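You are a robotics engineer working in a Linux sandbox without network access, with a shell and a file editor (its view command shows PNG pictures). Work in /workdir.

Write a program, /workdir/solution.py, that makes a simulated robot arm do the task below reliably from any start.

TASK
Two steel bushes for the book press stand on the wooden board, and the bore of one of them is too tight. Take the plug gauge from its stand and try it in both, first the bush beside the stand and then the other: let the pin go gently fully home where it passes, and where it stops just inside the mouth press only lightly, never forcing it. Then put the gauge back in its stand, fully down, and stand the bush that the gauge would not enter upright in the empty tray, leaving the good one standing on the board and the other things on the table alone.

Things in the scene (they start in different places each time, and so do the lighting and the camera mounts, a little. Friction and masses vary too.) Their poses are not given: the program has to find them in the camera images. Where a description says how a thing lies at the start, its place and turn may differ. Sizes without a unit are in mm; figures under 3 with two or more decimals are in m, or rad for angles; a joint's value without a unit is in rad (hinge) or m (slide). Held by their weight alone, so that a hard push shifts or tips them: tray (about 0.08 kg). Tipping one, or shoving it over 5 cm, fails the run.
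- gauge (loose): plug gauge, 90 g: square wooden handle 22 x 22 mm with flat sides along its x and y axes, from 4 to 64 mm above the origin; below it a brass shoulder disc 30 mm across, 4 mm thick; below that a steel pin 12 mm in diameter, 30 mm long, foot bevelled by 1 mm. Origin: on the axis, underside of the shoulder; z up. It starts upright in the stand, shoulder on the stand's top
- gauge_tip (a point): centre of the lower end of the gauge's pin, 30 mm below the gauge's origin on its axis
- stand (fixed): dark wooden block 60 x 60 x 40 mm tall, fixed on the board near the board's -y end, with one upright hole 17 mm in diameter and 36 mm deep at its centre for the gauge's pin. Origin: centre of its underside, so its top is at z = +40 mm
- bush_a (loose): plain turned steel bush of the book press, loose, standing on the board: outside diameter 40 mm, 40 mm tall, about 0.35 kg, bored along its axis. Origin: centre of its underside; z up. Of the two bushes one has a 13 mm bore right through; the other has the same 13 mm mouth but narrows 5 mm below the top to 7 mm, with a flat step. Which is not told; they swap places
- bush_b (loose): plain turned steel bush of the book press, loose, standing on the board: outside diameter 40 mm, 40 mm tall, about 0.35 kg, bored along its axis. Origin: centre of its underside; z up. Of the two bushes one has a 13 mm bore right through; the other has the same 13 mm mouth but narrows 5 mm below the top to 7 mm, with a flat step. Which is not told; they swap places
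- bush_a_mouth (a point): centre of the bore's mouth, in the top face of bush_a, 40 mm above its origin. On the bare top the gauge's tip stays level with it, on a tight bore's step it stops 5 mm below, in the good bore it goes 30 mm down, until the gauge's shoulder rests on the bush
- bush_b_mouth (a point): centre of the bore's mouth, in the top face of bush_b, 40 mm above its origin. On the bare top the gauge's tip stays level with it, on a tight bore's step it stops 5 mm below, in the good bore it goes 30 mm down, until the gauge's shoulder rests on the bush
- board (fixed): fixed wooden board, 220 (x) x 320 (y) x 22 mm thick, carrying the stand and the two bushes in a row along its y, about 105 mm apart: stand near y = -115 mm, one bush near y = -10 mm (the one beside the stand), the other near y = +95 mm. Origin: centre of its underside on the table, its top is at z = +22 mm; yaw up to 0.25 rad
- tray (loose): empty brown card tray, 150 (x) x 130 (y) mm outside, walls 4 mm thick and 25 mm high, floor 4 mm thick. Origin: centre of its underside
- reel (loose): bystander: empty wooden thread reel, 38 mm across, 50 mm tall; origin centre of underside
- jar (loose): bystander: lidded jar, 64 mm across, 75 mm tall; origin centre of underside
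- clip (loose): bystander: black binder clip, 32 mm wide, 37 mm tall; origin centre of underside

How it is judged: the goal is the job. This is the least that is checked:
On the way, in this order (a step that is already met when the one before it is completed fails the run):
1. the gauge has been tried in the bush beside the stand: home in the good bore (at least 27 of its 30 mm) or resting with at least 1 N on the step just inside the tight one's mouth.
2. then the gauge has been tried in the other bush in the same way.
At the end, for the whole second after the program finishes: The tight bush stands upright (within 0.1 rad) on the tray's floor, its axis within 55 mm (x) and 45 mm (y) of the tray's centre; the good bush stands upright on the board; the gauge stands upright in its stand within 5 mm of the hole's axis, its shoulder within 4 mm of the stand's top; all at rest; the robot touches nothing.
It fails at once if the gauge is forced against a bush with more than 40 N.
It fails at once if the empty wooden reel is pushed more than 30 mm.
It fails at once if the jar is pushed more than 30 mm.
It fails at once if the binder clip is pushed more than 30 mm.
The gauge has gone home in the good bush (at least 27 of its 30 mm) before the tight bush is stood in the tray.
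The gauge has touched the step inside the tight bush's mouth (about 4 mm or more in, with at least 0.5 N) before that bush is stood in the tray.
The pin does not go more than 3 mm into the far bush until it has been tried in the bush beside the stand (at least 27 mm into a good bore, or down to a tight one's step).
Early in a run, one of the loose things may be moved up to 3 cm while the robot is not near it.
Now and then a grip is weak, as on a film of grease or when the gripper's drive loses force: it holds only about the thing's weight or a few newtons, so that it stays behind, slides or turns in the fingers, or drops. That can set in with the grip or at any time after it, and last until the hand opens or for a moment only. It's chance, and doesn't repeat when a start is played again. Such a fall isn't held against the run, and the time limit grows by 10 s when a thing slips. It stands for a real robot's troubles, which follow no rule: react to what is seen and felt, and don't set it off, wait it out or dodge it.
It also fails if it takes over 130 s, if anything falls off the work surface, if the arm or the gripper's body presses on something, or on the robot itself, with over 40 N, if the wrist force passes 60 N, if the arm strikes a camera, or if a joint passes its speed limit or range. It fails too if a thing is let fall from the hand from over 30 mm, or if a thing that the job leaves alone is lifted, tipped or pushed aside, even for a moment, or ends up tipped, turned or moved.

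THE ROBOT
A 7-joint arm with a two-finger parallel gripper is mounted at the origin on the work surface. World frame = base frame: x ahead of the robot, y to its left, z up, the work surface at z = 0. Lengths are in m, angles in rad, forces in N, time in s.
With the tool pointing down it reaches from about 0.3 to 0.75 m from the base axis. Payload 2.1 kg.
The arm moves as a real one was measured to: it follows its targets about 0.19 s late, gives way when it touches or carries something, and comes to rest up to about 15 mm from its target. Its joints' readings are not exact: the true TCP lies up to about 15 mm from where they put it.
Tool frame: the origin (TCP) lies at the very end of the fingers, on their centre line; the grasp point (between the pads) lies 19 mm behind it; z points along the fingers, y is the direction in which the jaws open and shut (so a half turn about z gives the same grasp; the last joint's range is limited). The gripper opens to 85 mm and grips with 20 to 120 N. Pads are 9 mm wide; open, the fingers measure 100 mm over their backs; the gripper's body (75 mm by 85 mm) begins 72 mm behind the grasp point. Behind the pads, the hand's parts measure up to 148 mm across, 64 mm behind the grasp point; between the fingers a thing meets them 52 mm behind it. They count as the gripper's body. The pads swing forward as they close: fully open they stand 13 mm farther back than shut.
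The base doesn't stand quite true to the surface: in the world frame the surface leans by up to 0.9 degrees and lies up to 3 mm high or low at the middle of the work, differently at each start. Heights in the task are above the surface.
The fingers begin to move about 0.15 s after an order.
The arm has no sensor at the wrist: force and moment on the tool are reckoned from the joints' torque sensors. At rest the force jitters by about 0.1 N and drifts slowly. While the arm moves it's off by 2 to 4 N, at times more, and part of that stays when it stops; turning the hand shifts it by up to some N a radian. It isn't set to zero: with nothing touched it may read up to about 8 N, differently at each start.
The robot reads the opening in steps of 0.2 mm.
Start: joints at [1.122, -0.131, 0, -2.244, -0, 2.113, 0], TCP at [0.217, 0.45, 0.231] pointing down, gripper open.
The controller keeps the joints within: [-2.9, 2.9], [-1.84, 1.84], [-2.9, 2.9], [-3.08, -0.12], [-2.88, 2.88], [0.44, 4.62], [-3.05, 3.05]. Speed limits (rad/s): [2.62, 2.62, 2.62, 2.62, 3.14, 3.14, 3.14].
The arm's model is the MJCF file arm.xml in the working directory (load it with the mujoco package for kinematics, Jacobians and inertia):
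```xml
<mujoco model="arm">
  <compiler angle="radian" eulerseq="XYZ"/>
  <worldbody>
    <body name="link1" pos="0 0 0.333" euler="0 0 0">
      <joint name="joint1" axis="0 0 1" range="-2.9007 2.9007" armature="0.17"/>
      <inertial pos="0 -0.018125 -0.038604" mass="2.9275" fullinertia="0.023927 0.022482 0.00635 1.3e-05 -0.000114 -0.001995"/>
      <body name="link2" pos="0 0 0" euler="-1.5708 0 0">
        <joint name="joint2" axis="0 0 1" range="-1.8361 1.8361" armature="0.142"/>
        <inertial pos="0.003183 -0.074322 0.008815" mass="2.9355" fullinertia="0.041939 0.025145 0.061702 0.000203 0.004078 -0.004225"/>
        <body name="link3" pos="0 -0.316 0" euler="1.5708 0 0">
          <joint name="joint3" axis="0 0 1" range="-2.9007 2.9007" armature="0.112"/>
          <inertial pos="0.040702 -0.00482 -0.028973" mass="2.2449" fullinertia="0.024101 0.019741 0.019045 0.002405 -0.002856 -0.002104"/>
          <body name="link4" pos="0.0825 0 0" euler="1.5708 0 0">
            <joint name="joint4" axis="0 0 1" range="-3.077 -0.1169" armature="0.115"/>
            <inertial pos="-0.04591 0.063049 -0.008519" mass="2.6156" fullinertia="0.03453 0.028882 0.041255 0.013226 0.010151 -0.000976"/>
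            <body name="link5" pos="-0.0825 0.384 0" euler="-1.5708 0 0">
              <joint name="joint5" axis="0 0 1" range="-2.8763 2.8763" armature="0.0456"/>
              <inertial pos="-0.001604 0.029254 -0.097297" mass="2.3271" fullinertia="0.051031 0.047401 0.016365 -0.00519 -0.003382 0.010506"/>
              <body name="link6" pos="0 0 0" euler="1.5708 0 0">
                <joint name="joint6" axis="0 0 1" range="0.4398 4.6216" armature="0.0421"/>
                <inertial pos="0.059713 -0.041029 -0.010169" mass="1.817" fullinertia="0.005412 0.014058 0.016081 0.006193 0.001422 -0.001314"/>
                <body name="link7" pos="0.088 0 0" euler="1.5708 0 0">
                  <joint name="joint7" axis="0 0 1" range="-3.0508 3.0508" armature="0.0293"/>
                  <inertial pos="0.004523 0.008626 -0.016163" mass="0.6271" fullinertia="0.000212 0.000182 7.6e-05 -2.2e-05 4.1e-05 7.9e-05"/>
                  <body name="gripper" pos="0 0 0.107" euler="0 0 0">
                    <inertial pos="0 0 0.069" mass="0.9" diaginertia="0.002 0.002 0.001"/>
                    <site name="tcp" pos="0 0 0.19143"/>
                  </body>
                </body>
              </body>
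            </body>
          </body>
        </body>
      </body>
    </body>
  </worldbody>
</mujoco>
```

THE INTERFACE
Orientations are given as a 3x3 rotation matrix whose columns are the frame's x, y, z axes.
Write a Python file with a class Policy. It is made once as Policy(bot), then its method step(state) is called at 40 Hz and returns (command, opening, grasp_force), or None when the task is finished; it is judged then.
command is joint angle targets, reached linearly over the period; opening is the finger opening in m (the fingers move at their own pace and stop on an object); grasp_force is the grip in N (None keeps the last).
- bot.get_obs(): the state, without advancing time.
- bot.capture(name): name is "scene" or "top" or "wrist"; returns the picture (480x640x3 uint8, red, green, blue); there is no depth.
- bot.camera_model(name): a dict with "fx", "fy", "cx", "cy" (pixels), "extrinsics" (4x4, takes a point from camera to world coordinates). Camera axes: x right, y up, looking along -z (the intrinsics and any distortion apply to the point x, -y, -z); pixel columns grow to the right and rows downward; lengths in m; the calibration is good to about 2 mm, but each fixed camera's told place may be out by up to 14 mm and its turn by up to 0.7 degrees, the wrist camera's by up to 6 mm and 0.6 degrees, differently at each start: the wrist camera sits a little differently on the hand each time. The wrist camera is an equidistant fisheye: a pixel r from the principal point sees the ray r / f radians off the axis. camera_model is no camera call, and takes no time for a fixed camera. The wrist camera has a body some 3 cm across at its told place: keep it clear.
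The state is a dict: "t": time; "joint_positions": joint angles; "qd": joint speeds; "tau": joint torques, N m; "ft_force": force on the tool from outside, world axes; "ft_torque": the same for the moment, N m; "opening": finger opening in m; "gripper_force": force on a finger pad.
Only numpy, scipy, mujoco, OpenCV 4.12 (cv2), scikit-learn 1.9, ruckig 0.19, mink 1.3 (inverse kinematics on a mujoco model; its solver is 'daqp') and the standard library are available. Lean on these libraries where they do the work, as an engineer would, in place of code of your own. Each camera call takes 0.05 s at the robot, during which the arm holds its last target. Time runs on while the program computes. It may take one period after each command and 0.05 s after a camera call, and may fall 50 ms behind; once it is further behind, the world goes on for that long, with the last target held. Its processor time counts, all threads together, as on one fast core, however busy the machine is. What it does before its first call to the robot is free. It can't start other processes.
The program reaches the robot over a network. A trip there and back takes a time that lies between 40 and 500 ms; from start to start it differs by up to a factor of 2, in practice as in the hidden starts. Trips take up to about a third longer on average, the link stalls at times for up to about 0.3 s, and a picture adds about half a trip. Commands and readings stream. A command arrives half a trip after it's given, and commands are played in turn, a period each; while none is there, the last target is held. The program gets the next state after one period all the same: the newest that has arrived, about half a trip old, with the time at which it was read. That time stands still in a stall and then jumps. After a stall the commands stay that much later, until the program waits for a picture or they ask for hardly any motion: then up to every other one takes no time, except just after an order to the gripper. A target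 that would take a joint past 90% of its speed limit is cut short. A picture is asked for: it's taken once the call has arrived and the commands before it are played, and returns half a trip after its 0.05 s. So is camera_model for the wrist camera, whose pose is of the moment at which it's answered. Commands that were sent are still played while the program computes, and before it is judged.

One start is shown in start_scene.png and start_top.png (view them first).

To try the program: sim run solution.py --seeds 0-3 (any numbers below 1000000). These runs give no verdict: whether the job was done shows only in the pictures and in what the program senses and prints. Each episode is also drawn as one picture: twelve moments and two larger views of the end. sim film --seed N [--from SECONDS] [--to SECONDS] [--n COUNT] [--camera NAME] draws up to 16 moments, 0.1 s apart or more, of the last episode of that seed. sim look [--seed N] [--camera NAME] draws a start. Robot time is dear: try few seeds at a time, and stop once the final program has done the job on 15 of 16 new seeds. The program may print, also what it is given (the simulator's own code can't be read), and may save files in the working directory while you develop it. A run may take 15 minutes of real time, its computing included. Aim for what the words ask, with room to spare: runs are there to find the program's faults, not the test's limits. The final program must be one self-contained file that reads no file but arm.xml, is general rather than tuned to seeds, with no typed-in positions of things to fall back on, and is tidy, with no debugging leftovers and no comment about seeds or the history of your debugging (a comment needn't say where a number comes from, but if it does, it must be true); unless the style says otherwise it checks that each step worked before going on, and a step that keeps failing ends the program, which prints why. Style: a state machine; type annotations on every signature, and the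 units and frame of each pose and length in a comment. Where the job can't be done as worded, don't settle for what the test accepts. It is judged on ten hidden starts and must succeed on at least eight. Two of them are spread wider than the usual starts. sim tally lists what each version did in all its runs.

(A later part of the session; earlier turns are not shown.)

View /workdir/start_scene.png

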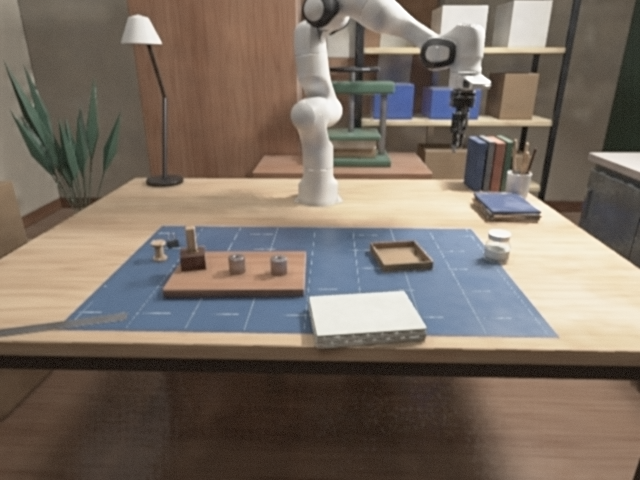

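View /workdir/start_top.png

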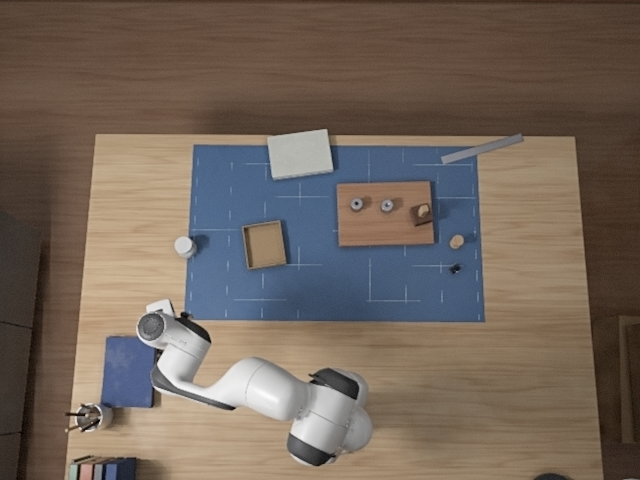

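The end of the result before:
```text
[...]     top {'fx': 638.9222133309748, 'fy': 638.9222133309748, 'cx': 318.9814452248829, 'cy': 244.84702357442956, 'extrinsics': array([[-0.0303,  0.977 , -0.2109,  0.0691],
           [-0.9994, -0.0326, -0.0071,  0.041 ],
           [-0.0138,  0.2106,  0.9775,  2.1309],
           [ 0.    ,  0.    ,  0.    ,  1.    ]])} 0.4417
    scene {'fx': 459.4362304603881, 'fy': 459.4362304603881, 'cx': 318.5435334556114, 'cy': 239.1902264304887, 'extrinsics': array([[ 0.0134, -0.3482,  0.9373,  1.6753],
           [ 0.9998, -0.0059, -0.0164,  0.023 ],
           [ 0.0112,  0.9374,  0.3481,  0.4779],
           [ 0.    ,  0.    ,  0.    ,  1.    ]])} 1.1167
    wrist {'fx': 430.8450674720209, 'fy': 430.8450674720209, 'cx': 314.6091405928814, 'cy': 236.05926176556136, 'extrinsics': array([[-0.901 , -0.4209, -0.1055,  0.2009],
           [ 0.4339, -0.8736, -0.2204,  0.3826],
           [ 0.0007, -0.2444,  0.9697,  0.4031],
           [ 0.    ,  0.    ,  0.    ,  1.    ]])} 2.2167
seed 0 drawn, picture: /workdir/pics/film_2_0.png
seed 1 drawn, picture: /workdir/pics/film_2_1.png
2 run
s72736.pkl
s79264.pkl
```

```bash
cd /workdir; cat > dev/a.py <<'E'
import pickle,glob,mujoco,numpy as np
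np.set_printoptions(precision=5,suppress=True)
m=mujoco.MjModel.from_xml_path('arm.xml');d=mujoco.MjData(m)
for f in glob.glob('data/s*.pkl'):
    D=pickle.load(open(f,'rb'));d.qpos[:]=D['st']['joint_positions'];mujoco.mj_forward(m,d)
    T=np.eye(4);T[:3,:3]=d.site_xmat[0].reshape(3,3);T[:3,3]=d.site_xpos[0]
    print(T);print(np.linalg.inv(T)@D['wrist'][1]['extrinsics'])
E
python dev/a.py
```

View /workdir/pics/film_2_0.png

```text
[[ 0.43421  0.90081  0.00047  0.21721]
 [ 0.90081 -0.43421  0.00111  0.45064]
 [ 0.0012  -0.00006 -1.       0.2319 ]
 [ 0.       0.       0.       1.     ]]
[[-0.00032 -0.96998 -0.24319 -0.06816]
 [-1.       0.00017  0.00066  0.01486]
 [-0.0006   0.24319 -0.96998 -0.17133]
 [ 0.       0.       0.       1.     ]]
[[ 0.43424  0.9008   0.00047  0.21721]
 [ 0.90079 -0.43424  0.0011   0.45063]
 [ 0.00119 -0.00006 -1.       0.23191]
 [ 0.       0.       0.       1.     ]]
[[-0.00035 -0.96998 -0.2432  -0.06816]
 [-1.       0.00019  0.00068  0.01486]
 [-0.00061  0.2432  -0.96998 -0.17132]
 [ 0.       0.       0.       1.     ]]
```

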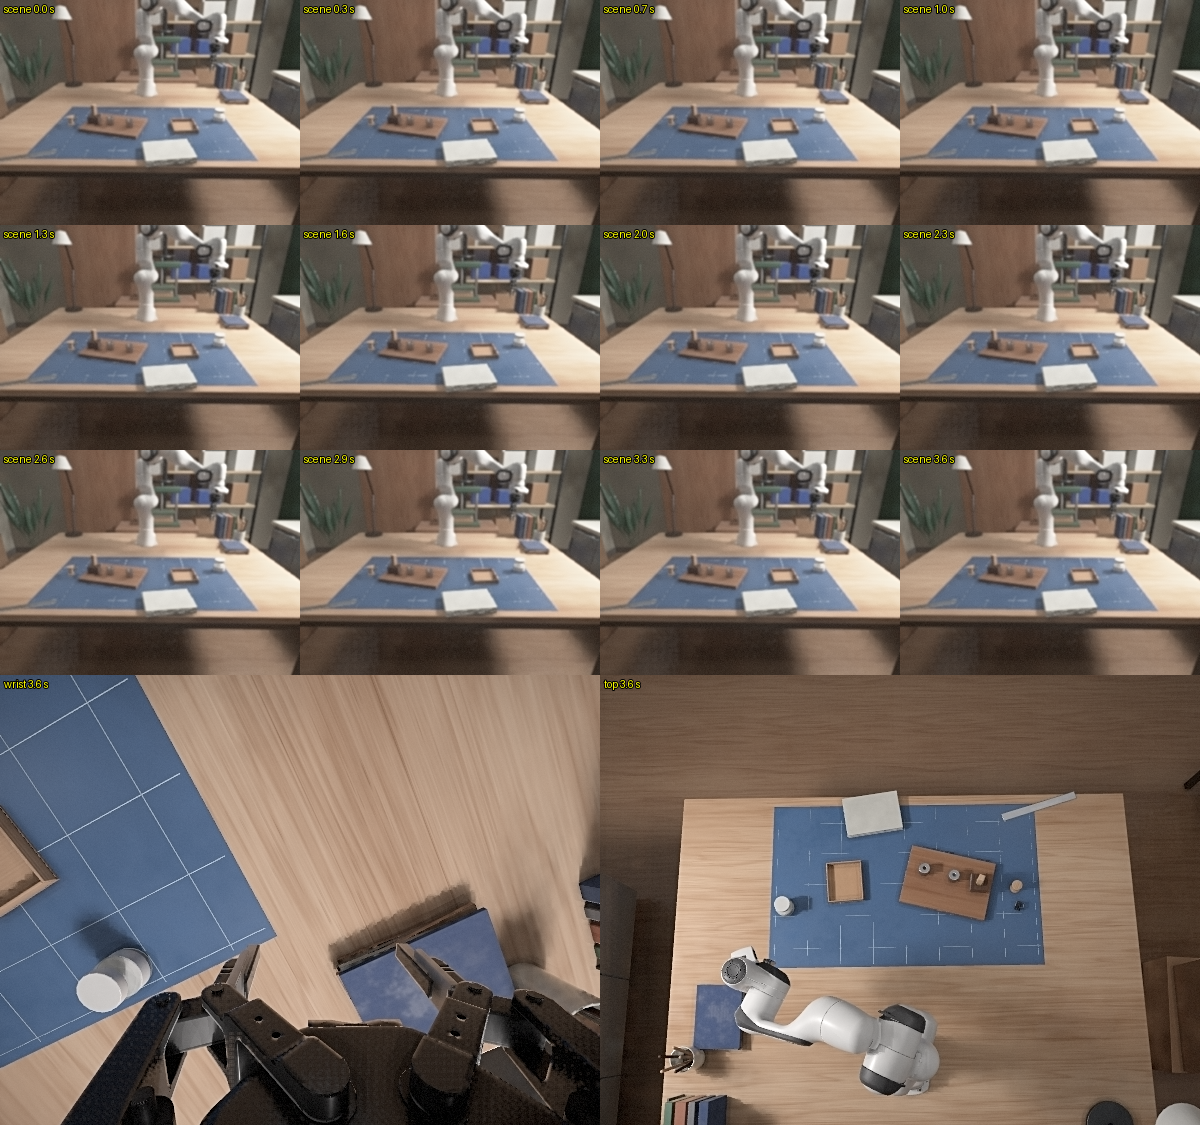

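```bash
cd /workdir; cat > dev/a.py <<'E'
import pickle,glob,numpy as np
D=pickle.load(open('data/s72736.pkl','rb'))
for f in glob.glob('data/s*.pkl'):
    D=pickle.load(open(f,'rb'));c=D['top'][1];E=c['extrinsics'];print(f,E[:3,3])
    for (u,v,z) in [(140+428/1.6,100+196/1.6,.126),(140+382/1.6,100+188/1.6,.062),(140+330/1.6,100+176/1.6,.062),(140+190/1.6,100+200/1.6,.02)]:
        r=E[:3,:3]@[(u-c['cx'])/c['fx'],-(v-c['cy'])/c['fy'],-1];print(E[:3,3]+r*(z-E[2,3])/r[2])
E
python dev/a.py
```

```text
data/s79264.pkl [0.06908404 0.04099444 2.13090178]
[ 0.56593387 -0.23237741  0.126     ]
[ 0.60221749 -0.14636115  0.062     ]
[ 0.63181872 -0.03897743  0.062     ]
[0.6005408  0.25929329 0.02      ]
data/s72736.pkl [0.07059412 0.00800968 2.11322075]
[ 0.58156641 -0.26514098  0.126     ]
[ 0.61754532 -0.17962037  0.062     ]
[ 0.6460955 -0.0726819  0.062    ]
[0.61279219 0.22324394 0.02      ]
```

```bash
cd /workdir; cat > dev/base.py <<'E'
import numpy as np, pickle, cv2, mujoco
from scipy.spatial.transform import Rotation as Rot
np.set_printoptions(precision=4,suppress=True)
class Base:
    def __init__(s,bot):
        s.m=mujoco.MjModel.from_xml_path('arm.xml'); s.d=mujoco.MjData(s.m)
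        s.bot=bot; s.g=s.run(); s.log=[]; s.pics=[]; s.open=0.085; s.q=None; s.tag=''; s.grip=40
    def fk(s,q):
        s.d.qpos[:]=q; mujoco.mj_kinematics(s.m,s.d); mujoco.mj_comPos(s.m,s.d)
        return s.d.site_xpos[0].copy(), s.d.site_xmat[0].reshape(3,3).copy()
    def ik(s,p,R,q):
        q=q.copy()
        for i in range(30):
            a,B=s.fk(q); e=np.r_[p-a,Rot.from_matrix(R@B.T).as_rotvec()]
            J=np.zeros((6,7)); mujoco.mj_jacSite(s.m,s.d,J[:3],J[3:],0); J[:,2]=0
            q+=np.linalg.lstsq(J,e,rcond=1e-6)[0]
            if np.abs(e).max()<1e-6: break
        return q
    def R(s,y): return Rot.from_euler('z',y).as_matrix()@np.diag([1,-1,-1.])
    def move(s,p,yaw,T):
        p0,y0=s.p.copy(),s.yaw; n=max(1,int(T*40))
        for i in range(1,n+1):
            u=i/n; u=u**3*(10-15*u+6*u*u) if T<4 else u
            s.p=p0+(np.array(p)-p0)*u; s.yaw=y0+(yaw-y0)*u
            s.q=s.ik(s.p,s.R(s.yaw),s.q); yield
    def wait(s,T):
        for i in range(int(T*40)): yield
    def pic(s,c='wrist'):
        im=s.bot.capture(c); o=s.bot.get_obs(); s.pics.append((c,im,o,s.tag,s.bot.camera_model(c) if c!='wrist' else None))
    def step(s,st):
        s.st=st
        if s.q is None:
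            s.q=st['joint_positions'].copy(); s.p,R=s.fk(s.q); s.yaw=np.arctan2(R[1,0],R[0,0])
        try: next(s.g)
        except StopIteration:
            pickle.dump((s.log,s.pics),open(s.out,'wb')); return None
        s.log.append((st,s.q.copy(),s.p.copy(),s.tag))
        return s.q,s.open,s.grip
E
cat dev/base.py > dev/ex1.py; cat >> dev/ex1.py <<'E'
class Policy(Base):
    out='/workdir/data/ex1.pkl'
    def run(s):
        s.pic('top')
        yield from s.move([.58,.22,.23],0.3,2); yield from s.wait(.7); s.pic()
        yield from s.move([.60,-.18,.23],0,2); yield from s.wait(.7); s.pic()
        yield from s.move([.58,-.265,.17],0,1.2); yield from s.wait(.7); s.pic()
        yield from s.move([.58,-.265,.17],0.8,1.2); yield from s.wait(.7); s.pic()
        yield from s.move([.617,-.18,.12],0,1.5); yield from s.wait(.7); s.pic()
        for ax in range(3):
            for dd in (.012,-.012):
                s.tag='ramp%d'%ax
                p=s.p.copy(); p[ax]+=dd
                yield from s.move(p,0,4); yield from s.wait(.5); s.pic()
        s.open=0; yield from s.wait(1.5); s.pic()
E
sim run dev/ex1.py --seeds 0; cat > dev/a.py <<'E'
import sys; sys.path.insert(0,'dev')
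from base import *
log,pics=pickle.load(open('data/ex1.pkl','rb'))
ims=[p[1][...,::-1] for p in pics if p[0]=='wrist']
ims=ims[:5]+ims[-1:]
cv2.imwrite('m.png',np.vstack([np.hstack(ims[i:i+2]) for i in range(0,6,2)]))
b=Base.__new__(Base);b.m=mujoco.MjModel.from_xml_path('arm.xml'); b.d=mujoco.MjData(b.m)
for st,q,p,tag in log[::10]:
    print('%.2f'%st['t'],tag,(p*1e3).round(1),(b.fk(st['joint_positions'])[0]*1e3).round(2),((q-st['joint_positions'])*1e3).round(1),st['ft_force'].round(1))
E
python dev/a.py; python -c "import matplotlib"
```

View /workdir/m.png

```text
seed 0: ran (48.88 s)
  peaks (forces smoothed over 0.04 s; joint_speed as a share of its limit): {'wrist_N': 1.08, 'joint_speed': 0.36}
seed 0 drawn, picture: /workdir/pics/film_3_0.png
1 run
0.00  [217.2 450.6 231.9] [217.21 450.63 231.91] [ 0.   0.9  0.   1.3 -0.1 -1.6  0.1] [ 1.4  1.3 -2. ]
0.64  [224.8 445.8 231.9] [217.22 450.62 231.89] [-17.9  -1.9   0.   -1.9  -0.1  -1.2  -0.6] [ 1.3  1.2 -2. ]
0.89  [259.7 423.6 231.7] [217.22 450.62 231.91] [-100.8   -8.8    0.   -10.    -0.1    0.    -4.5] [ 1.4  1.2 -2. ]
1.14  [324.6 382.3 231.3] [219.08 449.72 231.89] [-253.     5.4    2.5    4.8   -0.    -0.6  -11.4] [ 1.   1.6 -2.3]
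1.43  [407.1 329.9 230.9] [245.96 435.6  231.91] [-379.2   71.8    3.7   79.4   -0.    -8.8  -10.5] [ 0.4  3.1 -2.7]
1.66  [487.5 278.8 230.5] [298.95 401.09 231.9 ] [-417.2  182.1    6.6  212.5    0.   -31.5   10.5] [ 2.1  3.3 -3.4]
1.90  [547.1 240.9 230.2] [369.19 345.22 232.  ] [-346.8  275.    10.1  335.6    0.   -63.2   47.5] [ 2.4  1.2 -3.1]
2.17  [575.7 222.8 230. ] [455.04 286.74 233.73] [-204.5  251.5   11.5  319.1    0.1  -84.4   66.9] [ 2.7  1.5 -3.6]
2.38  [580. 220. 230.] [513.91 249.05 232.18] [-100.8  166.6   11.9  221.9    0.1  -77.6   65.9] [ 2.5 -0.2 -3.6]
2.67  [580. 220. 230.] [564.84 219.12 228.75] [-19.7  56.6  11.9  85.3   0.1 -45.5  39.3] [ 4.4 -0.  -2.8]
2.90  [580. 220. 230.] [576.66 216.21 227.47] [ -8.3  22.9  11.9  41.7   0.1 -32.4  25.3] [ 3.8 -0.5 -2.9]
3.77  [580.  219.8 230. ] [578.57 216.85 228.32] [ -8.5  16.5  11.9  30.4   0.1 -26.5  20.1] [ 3.7 -0.2 -3. ]
4.03  [580.7 206.7 230. ] [578.56 216.87 228.31] [-28.7   4.7  11.9  13.9   0.1 -21.9   9.7] [ 3.7 -0.3 -3. ]
4.25  [582.9 161.2 230. ] [578.57 216.85 228.32] [-100.9  -30.3   11.9  -34.1    0.1   -8.8  -28.4] [ 3.8 -0.2 -2.9]
4.53  [586.8  84.3 230. ] [579.59 213.65 228.29] [-222.6  -66.1   11.9  -82.5    0.1    4.2  -98. ] [ 3.7  0.6 -2.6]
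4.78  [591.4  -8.  230. ] [588.33 185.05 227.59] [-330.4  -70.    11.9  -86.5    0.     7.1 -181.5] [ 3.1  1.  -2.7]
5.02  [595.7 -93.6 230. ] [596.24 122.4  225.11] [-370.4  -21.3   11.9  -16.2    0.1   -4.8 -210.9] [ 3.   0.9 -3.5]
5.29  [ 598.6 -152.8  230. ] [598.84  29.68 226.7 ] [-311.9   48.8   12.2   74.7    0.1  -21.5 -175.5] [ 3.7  0.  -2.4]
5.52  [ 599.9 -177.7  230. ] [597.05 -49.79 227.31] [-217.2   75.1   12.2  110.     0.1  -31.1 -121.2] [ 4.1 -1.5 -2.9]
5.73  [ 600. -180.  230.] [ 590.65 -118.29  229.02] [-106.2   73.2   12.2  104.1    0.1  -32.1  -59.9] [ 4.4 -2.2 -1.9]
6.02  [ 600. -180.  230.] [ 593.1  -169.02  229.86] [-26.3  40.3  12.2  59.6   0.1 -32.1 -18.7] [ 3.9 -1.  -2.7]
6.28  [ 600. -180.  230.] [ 596.88 -179.68  227.87] [-11.4  18.9  12.2  35.3   0.1 -29.5 -12.4] [ 4.1 -0.4 -3.5]
7.12  [ 599.8 -180.8  229.4] [ 597.8  -179.46  228.35] [-12.8  17.2  11.5  30.1   0.1 -25.8 -13.7] [ 4.1 -0.4 -3.2]
7.37  [ 596.4 -195.3  219.2] [ 597.8  -179.48  228.36] [-36.4  28.5  11.5  19.2   0.1  -3.6 -37.4] [ 4.1 -0.2 -3.3]
7.62  [ 589.2 -225.8  197.7] [ 597.79 -179.44  228.27] [-86.   57.6  11.4   4.1   0.1  40.8 -86.9] [ 4.2 -0.2 -3.3]
7.87  [ 582.5 -254.2  177.6] [ 594.88 -186.22  223.69] [-119.8   83.9   11.5   -0.5    0.1   79.  -120.4] [ 5.2  0.5 -2.3]
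8.09  [ 580.  -264.8  170.1] [ 587.55 -209.2   210.15] [ -97.9   74.8   11.4    0.1    0.1   82.3 -100. ] [ 4.8  0.1 -2.1]
8.38  [ 580. -265.  170.] [ 580.63 -244.4   186.34] [-41.9  31.6  11.5   0.2   0.1  41.9 -45.6] [ 3.2 -1.4 -1.5]
8.62  [ 580. -265.  170.] [ 576.13 -262.13  172.1 ] [-13.4   5.9  11.5   0.1   0.1  18.8 -17.6] [ 3.7 -1.7 -2.7]
8.88  [ 580. -265.  170.] [ 576.08 -263.47  170.21] [-10.9   2.5  10.9   0.2   0.1  15.2 -14.5] [ 3.8 -1.  -2.1]
9.68  [ 580. -265.  170.] [ 576.2  -263.42  170.24] [-10.9   2.5  10.8   0.2   0.1  14.9 -53.5] [ 3.7 -1.2 -2.1]
9.96  [ 580. -265.  170.] [ 576.21 -263.41  170.24] [ -10.9    2.5   10.8    0.2    0.2   14.9 -262.7] [ 3.7 -1.2 -1.9]
10.22  [ 580. -265.  170.] [ 576.23 -263.4   170.25] [ -10.9    2.5   10.7    0.1    0.1   14.9 -541. ] [ 3.8 -1.3 -2.1]
10.48  [ 580. -265.  170.] [ 576.24 -263.36  170.25] [ -10.9    2.5   10.7    0.1    0.1   14.9 -572.7] [ 3.8  0.4 -2.1]
10.72  [ 580. -265.  170.] [ 576.25 -263.36  170.26] [ -10.9    2.5   10.6    0.1    0.2   14.9 -384.4] [ 3.3  0.4 -1. ]
10.97  [ 580. -265.  170.] [ 576.24 -263.35  170.23] [ -10.9    2.5   10.6    0.1    0.1   14.9 -134.5] [ 2.6  1.4 -2.2]
11.21  [ 580. -265.  170.] [ 576.24 -263.34  170.23] [-10.9   2.5  10.6   0.2   0.1  14.9 -33.9] [ 1.7  1.4 -2.9]
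12.09  [ 580.  -264.9  169.9] [ 576.23 -263.36  170.23] [-10.7   2.5  10.7   0.1   0.1  15.  -13.4] [ 1.5  1.4 -2.9]
12.34  [ 582.6 -258.9  166.4] [ 576.24 -263.33  170.23] [-0.5  6.2 10.6 -4.   0.1 22.8 53.1] [ 1.4  1.3 -3.1]
12.62  [ 590.7 -240.4  155.5] [ 576.23 -263.36  170.24] [ 31.1  19.1  10.7 -14.3   0.1  46.  258.7] [ 1.4  1.3 -3. ]
12.87  [ 601.9 -214.6  140.3] [ 576.75 -262.33  170.11] [ 75.2  41.2   8.9 -22.4   0.2  76.1 536.5] [ 1.3  0.8 -2.7]
13.07  [ 611.8 -192.   127.1] [ 581.56 -254.36  166.31] [104.2  58.1   3.8 -22.5   0.2  91.8 681.8] [ 2.7  0.1 -1.8]
13.37  [ 616.5 -181.1  120.7] [ 594.93 -225.31  149.78] [ 74.6  47.4   1.6 -10.7   0.2  69.3 510.1] [ 1.9 -0.5 -1.9]
13.60  [ 617. -180.  120.] [ 605.46 -200.47  135.17] [ 34.5  25.5   1.3  -5.9   0.2  43.1 267.7] [ 3.3 -0.6 -2.1]
13.84  [ 617. -180.  120.] [ 612.24 -184.22  124.99] [ 7.1  7.3  1.3 -5.7  0.2 25.3 88. ] [ 4.  -1.1 -2.5]
14.11  [ 617. -180.  120.] [ 613.82 -180.42  121.94] [ 0.7  1.8  1.2 -5.8  0.2 20.1 26.1] [ 3.  -0.7 -1.9]
14.96 ramp0 [ 617.4 -180.   120. ] [ 613.92 -180.44  121.97] [ 0.8  2.8  1.3 -4.2  0.2 19.2 19.2] [ 3.1 -0.5 -2. ]
15.21 ramp0 [ 618.1 -180.   120. ] [ 613.94 -180.46  121.98] [ 1.2  4.8  1.2 -1.   0.2 18.  19.5] [ 2.9 -0.7 -2.1]
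15.46 ramp0 [ 618.9 -180.   120. ] [ 613.93 -180.44  121.97] [ 1.5  6.8  1.2  2.2  0.2 16.8 19.8] [ 3.  -0.7 -1.9]
15.68 ramp0 [ 619.6 -180.   120. ] [ 613.95 -180.46  121.99] [ 1.8  8.9  1.2  5.4  0.2 15.6 20. ] [ 3.1 -0.8 -1.9]
15.96 ramp0 [ 620.4 -180.   120. ] [ 613.93 -180.49  121.97] [ 2.2 10.9  1.3  8.6  0.2 14.4 20.2] [ 3.  -0.7 -2. ]
16.22 ramp0 [ 621.1 -180.   120. ] [ 613.95 -180.46  121.97] [ 2.4 13.   1.3 11.9  0.2 13.2 20.4] [ 3.  -0.6 -1.9]
16.39 ramp0 [ 621.9 -180.   120. ] [ 613.97 -180.48  122.  ] [ 2.8 15.   1.3 15.1  0.2 12.  20.7] [ 3.  -0.7 -2. ]
16.70 ramp0 [ 622.6 -180.   120. ] [ 613.99 -180.46  121.99] [ 3.1 17.1  1.2 18.3  0.2 10.8 20.9] [ 3.  -0.7 -2.1]
16.95 ramp0 [ 623.4 -180.   120. ] [ 613.99 -180.49  121.9 ] [ 3.4 19.   1.3 21.6  0.2  9.4 21. ] [ 3.1 -0.7 -2. ]
17.14 ramp0 [ 624.1 -180.   120. ] [ 614.01 -180.46  121.73] [ 3.7 20.7  1.2 24.8  0.2  8.  21.3] [ 3.1 -0.6 -1.9]
17.43 ramp0 [ 624.9 -180.   120. ] [ 614.05 -180.46  121.55] [ 4.  22.4  1.3 28.   0.2  6.4 21.4] [ 3.  -0.8 -2.1]
17.69 ramp0 [ 625.6 -180.   120. ] [ 614.46 -180.35  121.51] [ 4.  23.6  1.2 30.2  0.2  5.2 21.5] [ 2.8 -0.9 -2.4]
17.96 ramp0 [ 626.4 -180.   120. ] [ 615.39 -180.39  121.48] [ 3.9 23.7  1.3 30.6  0.2  4.  21.4] [ 2.8 -0.7 -2.4]
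18.22 ramp0 [ 627.1 -180.   120. ] [ 616.38 -180.42  121.43] [ 3.9 23.6  1.2 30.9  0.2  2.8 21.4] [ 2.9 -0.7 -2.4]
18.38 ramp0 [ 627.9 -180.   120. ] [ 616.96 -180.49  121.38] [ 4.  24.4  1.3 32.3  0.2  1.6 21.5] [ 2.8 -0.8 -2.3]
18.68 ramp0 [ 628.6 -180.   120. ] [ 618.13 -180.56  121.33] [ 4.  23.9  1.3 32.   0.2  0.3 21.4] [ 2.8 -0.7 -2.2]
18.94 ramp0 [ 629. -180.  120.] [ 619.09 -180.6   121.28] [ 3.8 22.9  1.3 30.8  0.2 -0.3 21.2] [ 3.1 -1.1 -2.3]
19.20 ramp0 [ 629. -180.  120.] [ 620.04 -180.66  121.22] [ 3.4 20.8  1.3 27.8  0.2 -0.3 20.9] [ 3.2 -1.  -2.4]
19.96 ramp0 [ 628.6 -180.   120. ] [ 621.22 -180.73  121.06] [ 2.9 16.9  1.3 22.4  0.2  0.4 20.4] [ 3.2 -0.8 -2.4]
20.25 ramp0 [ 627.9 -180.   120. ] [ 621.24 -180.75  121.08] [ 2.6 14.8  1.2 19.   0.2  1.6 20.1] [ 3.2 -0.7 -2.4]
20.51 ramp0 [ 627.1 -180.   120. ] [ 621.24 -180.75  121.08] [ 2.3 12.8  1.2 15.8  0.2  2.7 19.8] [ 3.3 -0.7 -2.5]
20.77 ramp0 [ 626.4 -180.   120. ] [ 621.24 -180.75  121.09] [ 1.9 10.7  1.3 12.5  0.2  4.  19.5] [ 3.2 -0.7 -2.4]
20.98 ramp0 [ 625.6 -180.   120. ] [ 621.24 -180.76  121.08] [ 1.6  8.6  1.3  9.2  0.2  5.2 19.1] [ 3.2 -0.8 -2.3]
21.21 ramp0 [ 624.9 -180.   120. ] [ 621.22 -180.75  121.06] [ 1.3  6.6  1.2  6.   0.2  6.4 18.8] [ 3.2 -0.8 -2.5]
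21.51 ramp0 [ 624.1 -180.   120. ] [ 621.24 -180.74  121.09] [ 1.   4.5  1.3  2.7  0.2  7.6 18.5] [ 3.2 -0.7 -2.5]
21.73 ramp0 [ 623.4 -180.   120. ] [ 621.24 -180.75  121.06] [ 0.7  2.5  1.2 -0.5  0.2  8.7 18.2] [ 3.3 -0.7 -2.4]
22.01 ramp0 [ 622.6 -180.   120. ] [ 621.22 -180.76  121.06] [ 0.4  0.4  1.3 -3.8  0.2 10.  17.9] [ 3.3 -0.7 -2.4]
22.15 ramp0 [ 621.9 -180.   120. ] [ 621.25 -180.75  121.08] [ 0.  -1.6  1.2 -7.   0.2 11.2 17.5] [ 3.1 -0.6 -2.5]
22.48 ramp0 [ 621.1 -180.   120. ] [ 621.24 -180.73  121.08] [ -0.3  -3.7   1.3 -10.2   0.2  12.3  17.2] [ 3.5 -0.7 -2.4]
22.75 ramp0 [ 620.4 -180.   120. ] [ 621.23 -180.76  121.06] [ -0.6  -5.7   1.3 -13.4   0.2  13.5  16.9] [ 3.3 -0.6 -2.5]
23.01 ramp0 [ 619.6 -180.   120. ] [ 621.23 -180.74  121.06] [ -1.   -7.8   1.3 -16.7   0.2  14.7  16.6] [ 3.2 -0.6 -2.4]
23.25 ramp0 [ 618.9 -180.   120. ] [ 621.22 -180.77  121.08] [ -1.2  -9.8   1.3 -19.9   0.2  15.9  16.2] [ 3.3 -0.6 -2.4]
23.49 ramp0 [ 618.1 -180.   120. ] [ 621.23 -180.76  121.07] [ -1.6 -11.8   1.3 -23.1   0.2  17.   15.9] [ 3.4 -0.5 -2.4]
23.72 ramp0 [ 617.4 -180.   120. ] [ 620.97 -180.67  120.81] [ -1.9 -13.9   1.3 -25.7   0.2  18.2  15.6] [ 3.2 -0.8 -2.4]
24.00 ramp0 [ 617. -180.  120.] [ 620.41 -180.5   120.25] [ -2.1 -14.9   1.2 -26.    0.2  18.7  15.4] [ 3.3 -0.9 -2.7]
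24.06 ramp0 [ 617. -180.  120.] [ 620.3  -180.48  120.15] [ -2.1 -14.9   1.2 -25.8   0.2  18.7  15.4] [ 3.5 -1.  -2.8]
25.08 ramp1 [ 617.  -179.6  120. ] [ 619.23 -180.17  119.12] [ -1.5 -15.1   1.3 -23.8   0.2  18.9  16. ] [ 3.6 -0.9 -2.5]
25.33 ramp1 [ 617.  -178.9  120. ] [ 619.24 -180.16  119.12] [ -0.4 -15.7   1.2 -24.8   0.2  19.3  17.1] [ 3.7 -0.9 -2.5]
25.53 ramp1 [ 617.  -178.1  120. ] [ 619.22 -180.18  119.1 ] [  0.7 -16.3   1.3 -25.7   0.2  19.6  18.2] [ 3.6 -0.9 -2.3]
25.78 ramp1 [ 617.  -177.4  120. ] [ 619.12 -180.14  119.  ] [  1.8 -16.9   1.3 -26.3   0.2  19.9  19.4] [ 3.8 -0.9 -2.2]
26.07 ramp1 [ 617.  -176.6  120. ] [ 618.94 -180.09  118.82] [  3.  -17.5   1.2 -26.9   0.2  20.2  20.5] [ 3.8 -1.1 -2. ]
26.32 ramp1 [ 617.  -175.9  120. ] [ 618.86 -180.06  118.74] [  4.1 -18.1   1.3 -27.6   0.2  20.6  21.6] [ 3.6 -1.1 -2.2]
26.57 ramp1 [ 617.  -175.1  120. ] [ 618.67 -180.02  118.57] [  5.2 -18.6   1.3 -28.1   0.2  20.9  22.7] [ 3.7 -1.2 -2.2]
26.78 ramp1 [ 617.  -174.4  120. ] [ 618.61 -179.76  118.44] [  6.  -19.2   1.3 -28.7   0.2  21.3  23.3] [ 3.7 -1.5 -2.1]
26.92 ramp1 [ 617.  -173.6  120. ] [ 618.64 -179.38  118.36] [  6.6 -19.8   1.3 -29.4   0.2  21.6  23.9] [ 3.6 -1.6 -2.3]
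27.30 ramp1 [ 617.  -172.9  120. ] [ 618.77 -178.2   118.18] [  5.9 -20.4   1.2 -29.9   0.2  21.9  23.3] [ 3.9 -1.4 -2.6]
27.51 ramp1 [ 617.  -172.1  120. ] [ 618.79 -177.98  118.14] [  6.6 -20.9   1.3 -30.7   0.2  22.2  23.9] [ 3.9 -1.3 -2.4]
27.83 ramp1 [ 617.  -171.4  120. ] [ 618.92 -176.57  117.89] [  5.6 -21.5   1.2 -31.    0.2  22.5  23. ] [ 3.4 -1.4 -2.7]
28.08 ramp1 [ 617.  -170.6  120. ] [ 618.96 -175.9   117.76] [  5.7 -22.1   1.3 -31.6   0.2  22.8  23.1] [ 3.6 -1.5 -2.6]
28.33 ramp1 [ 617.  -169.9  120. ] [ 619.04 -175.1   117.63] [  5.6 -22.6   1.3 -32.2   0.2  23.2  23. ] [ 3.5 -1.5 -2.5]
28.42 ramp1 [ 617.  -169.1  120. ] [ 619.05 -174.86  117.56] [  6.4 -23.2   1.3 -32.9   0.2  23.5  23.7] [ 3.3 -1.4 -2.4]
28.81 ramp1 [ 617.  -168.4  120. ] [ 619.15 -173.8   117.39] [  5.9 -23.7   1.2 -33.4   0.2  23.7  23.3] [ 3.8 -1.1 -2.5]
29.08 ramp1 [ 617. -168.  120.] [ 619.19 -173.51  117.31] [  6.  -24.    1.3 -33.6   0.2  23.7  23.3] [ 3.6 -1.4 -2.5]
29.34 ramp1 [ 617. -168.  120.] [ 619.41 -172.21  117.09] [  4.  -24.    1.2 -33.    0.2  23.2  21.3] [ 3.7 -1.3 -2.5]
30.15 ramp1 [ 617.  -168.4  120. ] [ 619.51 -171.59  116.96] [  2.4 -23.7   1.3 -32.2   0.1  22.7  19.8] [ 3.6 -1.5 -2.7]
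30.43 ramp1 [ 617.  -169.1  120. ] [ 619.53 -171.58  116.99] [  1.3 -23.2   1.2 -31.4   0.2  22.4  18.7] [ 3.7 -1.3 -2.8]
30.65 ramp1 [ 617.  -169.9  120. ] [ 619.51 -171.57  116.97] [  0.2 -22.6   1.2 -30.5   0.2  22.1  17.6] [ 3.8 -1.3 -2.7]
30.93 ramp1 [ 617.  -170.6  120. ] [ 619.51 -171.62  116.97] [ -0.9 -22.1   1.3 -29.6   0.2  21.8  16.4] [ 3.7 -1.4 -2.7]
31.18 ramp1 [ 617.  -171.4  120. ] [ 619.53 -171.62  116.98] [ -2.  -21.5   1.3 -28.7   0.2  21.4  15.4] [ 3.7 -1.3 -2.7]
31.43 ramp1 [ 617.  -172.1  120. ] [ 619.53 -171.62  116.96] [ -3.2 -21.    1.2 -27.8   0.2  21.1  14.2] [ 3.7 -1.5 -2.8]
31.66 ramp1 [ 617.  -172.9  120. ] [ 619.54 -171.62  116.97] [ -4.3 -20.4   1.3 -26.9   0.2  20.7  13.1] [ 3.7 -1.4 -2.8]
31.82 ramp1 [ 617.  -173.6  120. ] [ 619.55 -171.6   116.98] [ -5.5 -19.8   1.2 -26.    0.2  20.4  11.9] [ 3.8 -1.4 -2.6]
32.19 ramp1 [ 617.  -174.4  120. ] [ 619.49 -171.89  116.99] [ -6.6 -19.2   1.7 -25.1   0.2  20.   10.9] [ 3.7 -1.3 -2.6]
32.44 ramp1 [ 617.  -175.1  120. ] [ 619.37 -172.35  116.99] [ -7.7 -18.7   2.4 -24.3   0.2  19.7   9.7] [ 3.7 -1.2 -2.7]
32.69 ramp1 [ 617.  -175.9  120. ] [ 619.16 -173.12  116.98] [ -8.3 -18.1   3.1 -23.3   0.2  19.3   8.6] [ 3.5 -1.3 -2.5]
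32.93 ramp1 [ 617.  -176.6  120. ] [ 618.98 -173.73  116.99] [ -8.5 -17.5   3.1 -22.4   0.2  19.    7.4] [ 3.4 -1.3 -2.2]
33.12 ramp1 [ 617.  -177.4  120. ] [ 618.83 -174.24  116.98] [ -8.7 -16.9   3.1 -21.5   0.2  18.7   6.3] [ 3.4 -1.  -2.1]
33.44 ramp1 [ 617.  -178.1  120. ] [ 618.6  -175.13  116.99] [ -8.5 -16.3   3.1 -20.6   0.2  18.3   5.2] [ 3.7 -0.8 -2.1]
33.64 ramp1 [ 617.  -178.9  120. ] [ 618.48 -175.59  117.  ] [ -8.8 -15.7   3.1 -19.7   0.2  17.9   4.1] [ 3.7 -0.8 -2.4]
33.92 ramp1 [ 617.  -179.6  120. ] [ 618.27 -176.31  116.98] [ -8.8 -15.2   3.1 -18.8   0.2  17.6   3. ] [ 3.5 -1.  -2.1]
34.18 ramp1 [ 617. -180.  120.] [ 618.1  -176.89  117.  ] [ -8.4 -14.9   3.1 -18.3   0.2  17.4   2.4] [ 3.6 -0.7 -2.2]
34.39 ramp1 [ 617. -180.  120.] [ 617.97 -177.42  117.  ] [ -7.6 -14.9   3.1 -18.3   0.2  17.4   2.4] [ 3.8 -0.9 -2.2]
35.29 ramp2 [ 617.  -180.   120.4] [ 617.73 -178.2   116.98] [ -6.3 -15.4   3.1 -18.    0.2  16.6   2.4] [ 3.8 -0.7 -1.9]
35.54 ramp2 [ 617.  -180.   121.1] [ 617.76 -178.18  117.01] [ -6.3 -16.4   3.1 -17.6   0.2  15.1   2.4] [ 3.8 -0.8 -1.9]
35.79 ramp2 [ 617.  -180.   121.9] [ 617.74 -178.18  116.98] [ -6.3 -17.4   3.1 -17.    0.2  13.6   2.4] [ 3.8 -0.7 -1.8]
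36.04 ramp2 [ 617.  -180.   122.6] [ 617.73 -178.21  116.99] [ -6.3 -18.4   3.1 -16.5   0.2  12.    2.4] [ 3.7 -0.8 -1.8]
36.30 ramp2 [ 617.  -180.   123.4] [ 617.76 -178.22  117.09] [ -6.3 -19.3   3.1 -15.9   0.2  10.5   2.4] [ 3.7 -0.7 -2. ]
36.51 ramp2 [ 617.  -180.   124.1] [ 617.93 -178.26  117.61] [ -6.3 -19.5   3.1 -15.4   0.2   8.9   2.4] [ 3.5 -0.8 -2.1]
36.79 ramp2 [ 617.  -180.   124.9] [ 618.23 -178.33  118.5 ] [ -6.3 -19.1   3.1 -14.9   0.2   7.4   2.4] [ 3.4 -0.8 -2. ]
37.03 ramp2 [ 617.  -180.   125.6] [ 618.4 -178.4  119.1] [ -6.3 -19.2   3.1 -14.3   0.2   5.8   2.4] [ 3.6 -0.9 -2.3]
37.27 ramp2 [ 617.  -180.   126.4] [ 618.63 -178.46  119.77] [ -6.3 -19.2   3.1 -13.8   0.2   4.3   2.4] [ 3.5 -1.2 -2. ]
37.55 ramp2 [ 617.  -180.   127.1] [ 618.85 -178.53  120.5 ] [ -6.3 -19.    3.1 -13.2   0.2   2.8   2.4] [ 3.8 -1.4 -2. ]
37.78 ramp2 [ 617.  -180.   127.9] [ 619.06 -178.58  121.14] [ -6.3 -19.    3.1 -12.7   0.2   1.2   2.4] [ 3.6 -1.6 -1.9]
38.03 ramp2 [ 617.  -180.   128.6] [ 619.28 -178.64  121.84] [ -6.3 -18.9   3.1 -12.1   0.2  -0.4   2.4] [ 3.5 -1.3 -2. ]
38.24 ramp2 [ 617.  -180.   129.4] [ 619.46 -178.69  122.39] [ -6.3 -19.1   3.1 -11.5   0.2  -1.9   2.4] [ 3.8 -1.9 -1.9]
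38.51 ramp2 [ 617.  -180.   130.1] [ 619.68 -178.76  123.1 ] [ -6.3 -18.9   3.1 -11.    0.2  -3.5   2.4] [ 3.9 -1.8 -2.1]
38.78 ramp2 [ 617.  -180.   130.9] [ 619.92 -178.82  123.86] [ -6.3 -18.8   3.1 -10.4   0.2  -5.    2.4] [ 4.  -1.7 -2.2]
39.04 ramp2 [ 617.  -180.   131.6] [ 620.12 -178.89  124.51] [ -6.3 -18.7   3.1  -9.8   0.2  -6.6   2.4] [ 4.  -1.4 -2.4]
39.23 ramp2 [ 617. -180.  132.] [ 620.26 -178.93  125.01] [ -6.3 -18.4   3.1  -9.5   0.1  -7.3   2.4] [ 3.8 -1.1 -2.3]
39.52 ramp2 [ 617. -180.  132.] [ 620.53 -179.    125.82] [ -6.3 -17.2   3.1  -9.5   0.2  -7.4   2.4] [ 3.9 -1.1 -2.2]
40.33 ramp2 [ 617.  -180.   131.6] [ 620.77 -179.06  126.63] [ -6.3 -15.4   3.1  -9.8   0.1  -6.6   2.4] [ 4.1 -0.9 -2.1]
40.58 ramp2 [ 617.  -180.   130.9] [ 620.77 -179.08  126.64] [ -6.3 -14.4   3.1 -10.4   0.2  -5.    2.4] [ 4.1 -0.8 -1.9]
40.87 ramp2 [ 617.  -180.   130.1] [ 620.78 -179.08  126.66] [ -6.3 -13.4   3.1 -11.    0.2  -3.5   2.4] [ 3.9 -0.6 -2.1]
41.10 ramp2 [ 617.  -180.   129.4] [ 620.79 -179.08  126.66] [ -6.3 -12.5   3.1 -11.6   0.1  -1.9   2.4] [ 3.9 -0.8 -2. ]
41.36 ramp2 [ 617.  -180.   128.6] [ 620.79 -179.04  126.64] [ -6.3 -11.5   3.1 -12.1   0.2  -0.4   2.4] [ 3.9 -0.8 -2.1]
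41.57 ramp2 [ 617.  -180.   127.9] [ 620.78 -179.07  126.66] [ -6.3 -10.5   3.1 -12.7   0.2   1.2   2.4] [ 4.  -0.8 -2. ]
41.82 ramp2 [ 617.  -180.   127.1] [ 620.78 -179.05  126.64] [ -6.3  -9.5   3.1 -13.2   0.2   2.8   2.4] [ 3.9 -0.9 -2. ]
42.09 ramp2 [ 617.  -180.   126.4] [ 620.78 -179.09  126.64] [ -6.3  -8.5   3.1 -13.8   0.2   4.3   2.4] [ 4.  -0.8 -2.1]
42.36 ramp2 [ 617.  -180.   125.6] [ 620.79 -179.08  126.65] [ -6.3  -7.5   3.1 -14.4   0.2   5.8   2.4] [ 4.  -0.9 -2.1]
42.62 ramp2 [ 617.  -180.   124.9] [ 620.76 -179.06  126.62] [ -6.3  -6.5   3.1 -14.8   0.2   7.4   2.4] [ 4.  -0.8 -2.1]
42.84 ramp2 [ 617.  -180.   124.1] [ 620.48 -178.99  126.35] [ -6.3  -5.5   3.1 -14.8   0.2   9.    2.4] [ 4.1 -0.7 -1.7]
43.12 ramp2 [ 617.  -180.   123.4] [ 619.99 -178.85  125.87] [ -6.3  -4.5   3.1 -14.2   0.2  10.5   2.4] [ 4.1 -0.9 -1.7]
43.37 ramp2 [ 617.  -180.   122.6] [ 619.54 -178.71  125.41] [ -6.3  -3.5   3.1 -13.7   0.2  12.    2.4] [ 4.2 -0.6 -1.8]
43.57 ramp2 [ 617.  -180.   121.9] [ 619.18 -178.65  125.07] [ -6.2  -2.4   3.1 -13.5   0.2  13.6   2.4] [ 4.1 -0.7 -1.6]
43.87 ramp2 [ 617.  -180.   121.1] [ 618.67 -178.47  124.55] [ -6.3  -1.4   3.1 -12.8   0.2  15.1   2.4] [ 4.  -0.7 -1.5]
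44.12 ramp2 [ 617.  -180.   120.4] [ 618.26 -178.35  124.16] [ -6.3  -0.4   3.1 -12.4   0.2  16.7   2.4] [ 4.2 -1.  -1.7]
44.34 ramp2 [ 617. -180.  120.] [ 617.93 -178.25  123.82] [ -6.3   0.1   3.1 -11.9   0.2  17.4   2.4] [ 4.  -0.8 -1.8]
44.58 ramp2 [ 617. -180.  120.] [ 617.56 -178.17  123.46] [ -6.3   0.1   3.1 -11.1   0.2  17.4   2.4] [ 4.1 -0.8 -1.7]
45.45 ramp2 [ 617. -180.  120.] [ 616.95 -177.99  122.85] [-6.3  0.1  3.1 -9.7  0.2 17.4  2.4] [ 4.1 -1.  -1.9]
45.67 ramp2 [ 617. -180.  120.] [ 616.95 -177.97  122.86] [-6.3  0.1  3.1 -9.7  0.2 17.4  2.4] [ 4.  -1.  -1.7]
45.94 ramp2 [ 617. -180.  120.] [ 616.93 -177.97  122.84] [-6.3  0.1  3.1 -9.7  0.2 17.4  2.4] [ 4.2 -1.  -2.2]
46.14 ramp2 [ 617. -180.  120.] [ 616.92 -177.98  122.82] [-6.3  0.1  3.1 -9.7  0.2 17.4  2.4] [ 4.  -0.9 -2. ]
46.43 ramp2 [ 617. -180.  120.] [ 616.92 -177.97  122.83] [-6.3  0.1  3.1 -9.7  0.2 17.4  2.4] [ 4.1 -0.9 -1.8]
46.66 ramp2 [ 617. -180.  120.] [ 616.92 -177.94  122.81] [-6.3  0.1  3.1 -9.7  0.2 17.4  2.4] [ 4.1 -1.  -1.8]
Traceback (most recent call last):
  File "<string>", line 1, in <module>
    import matplotlib
ModuleNotFoundError: No module named 'matplotlib'
```

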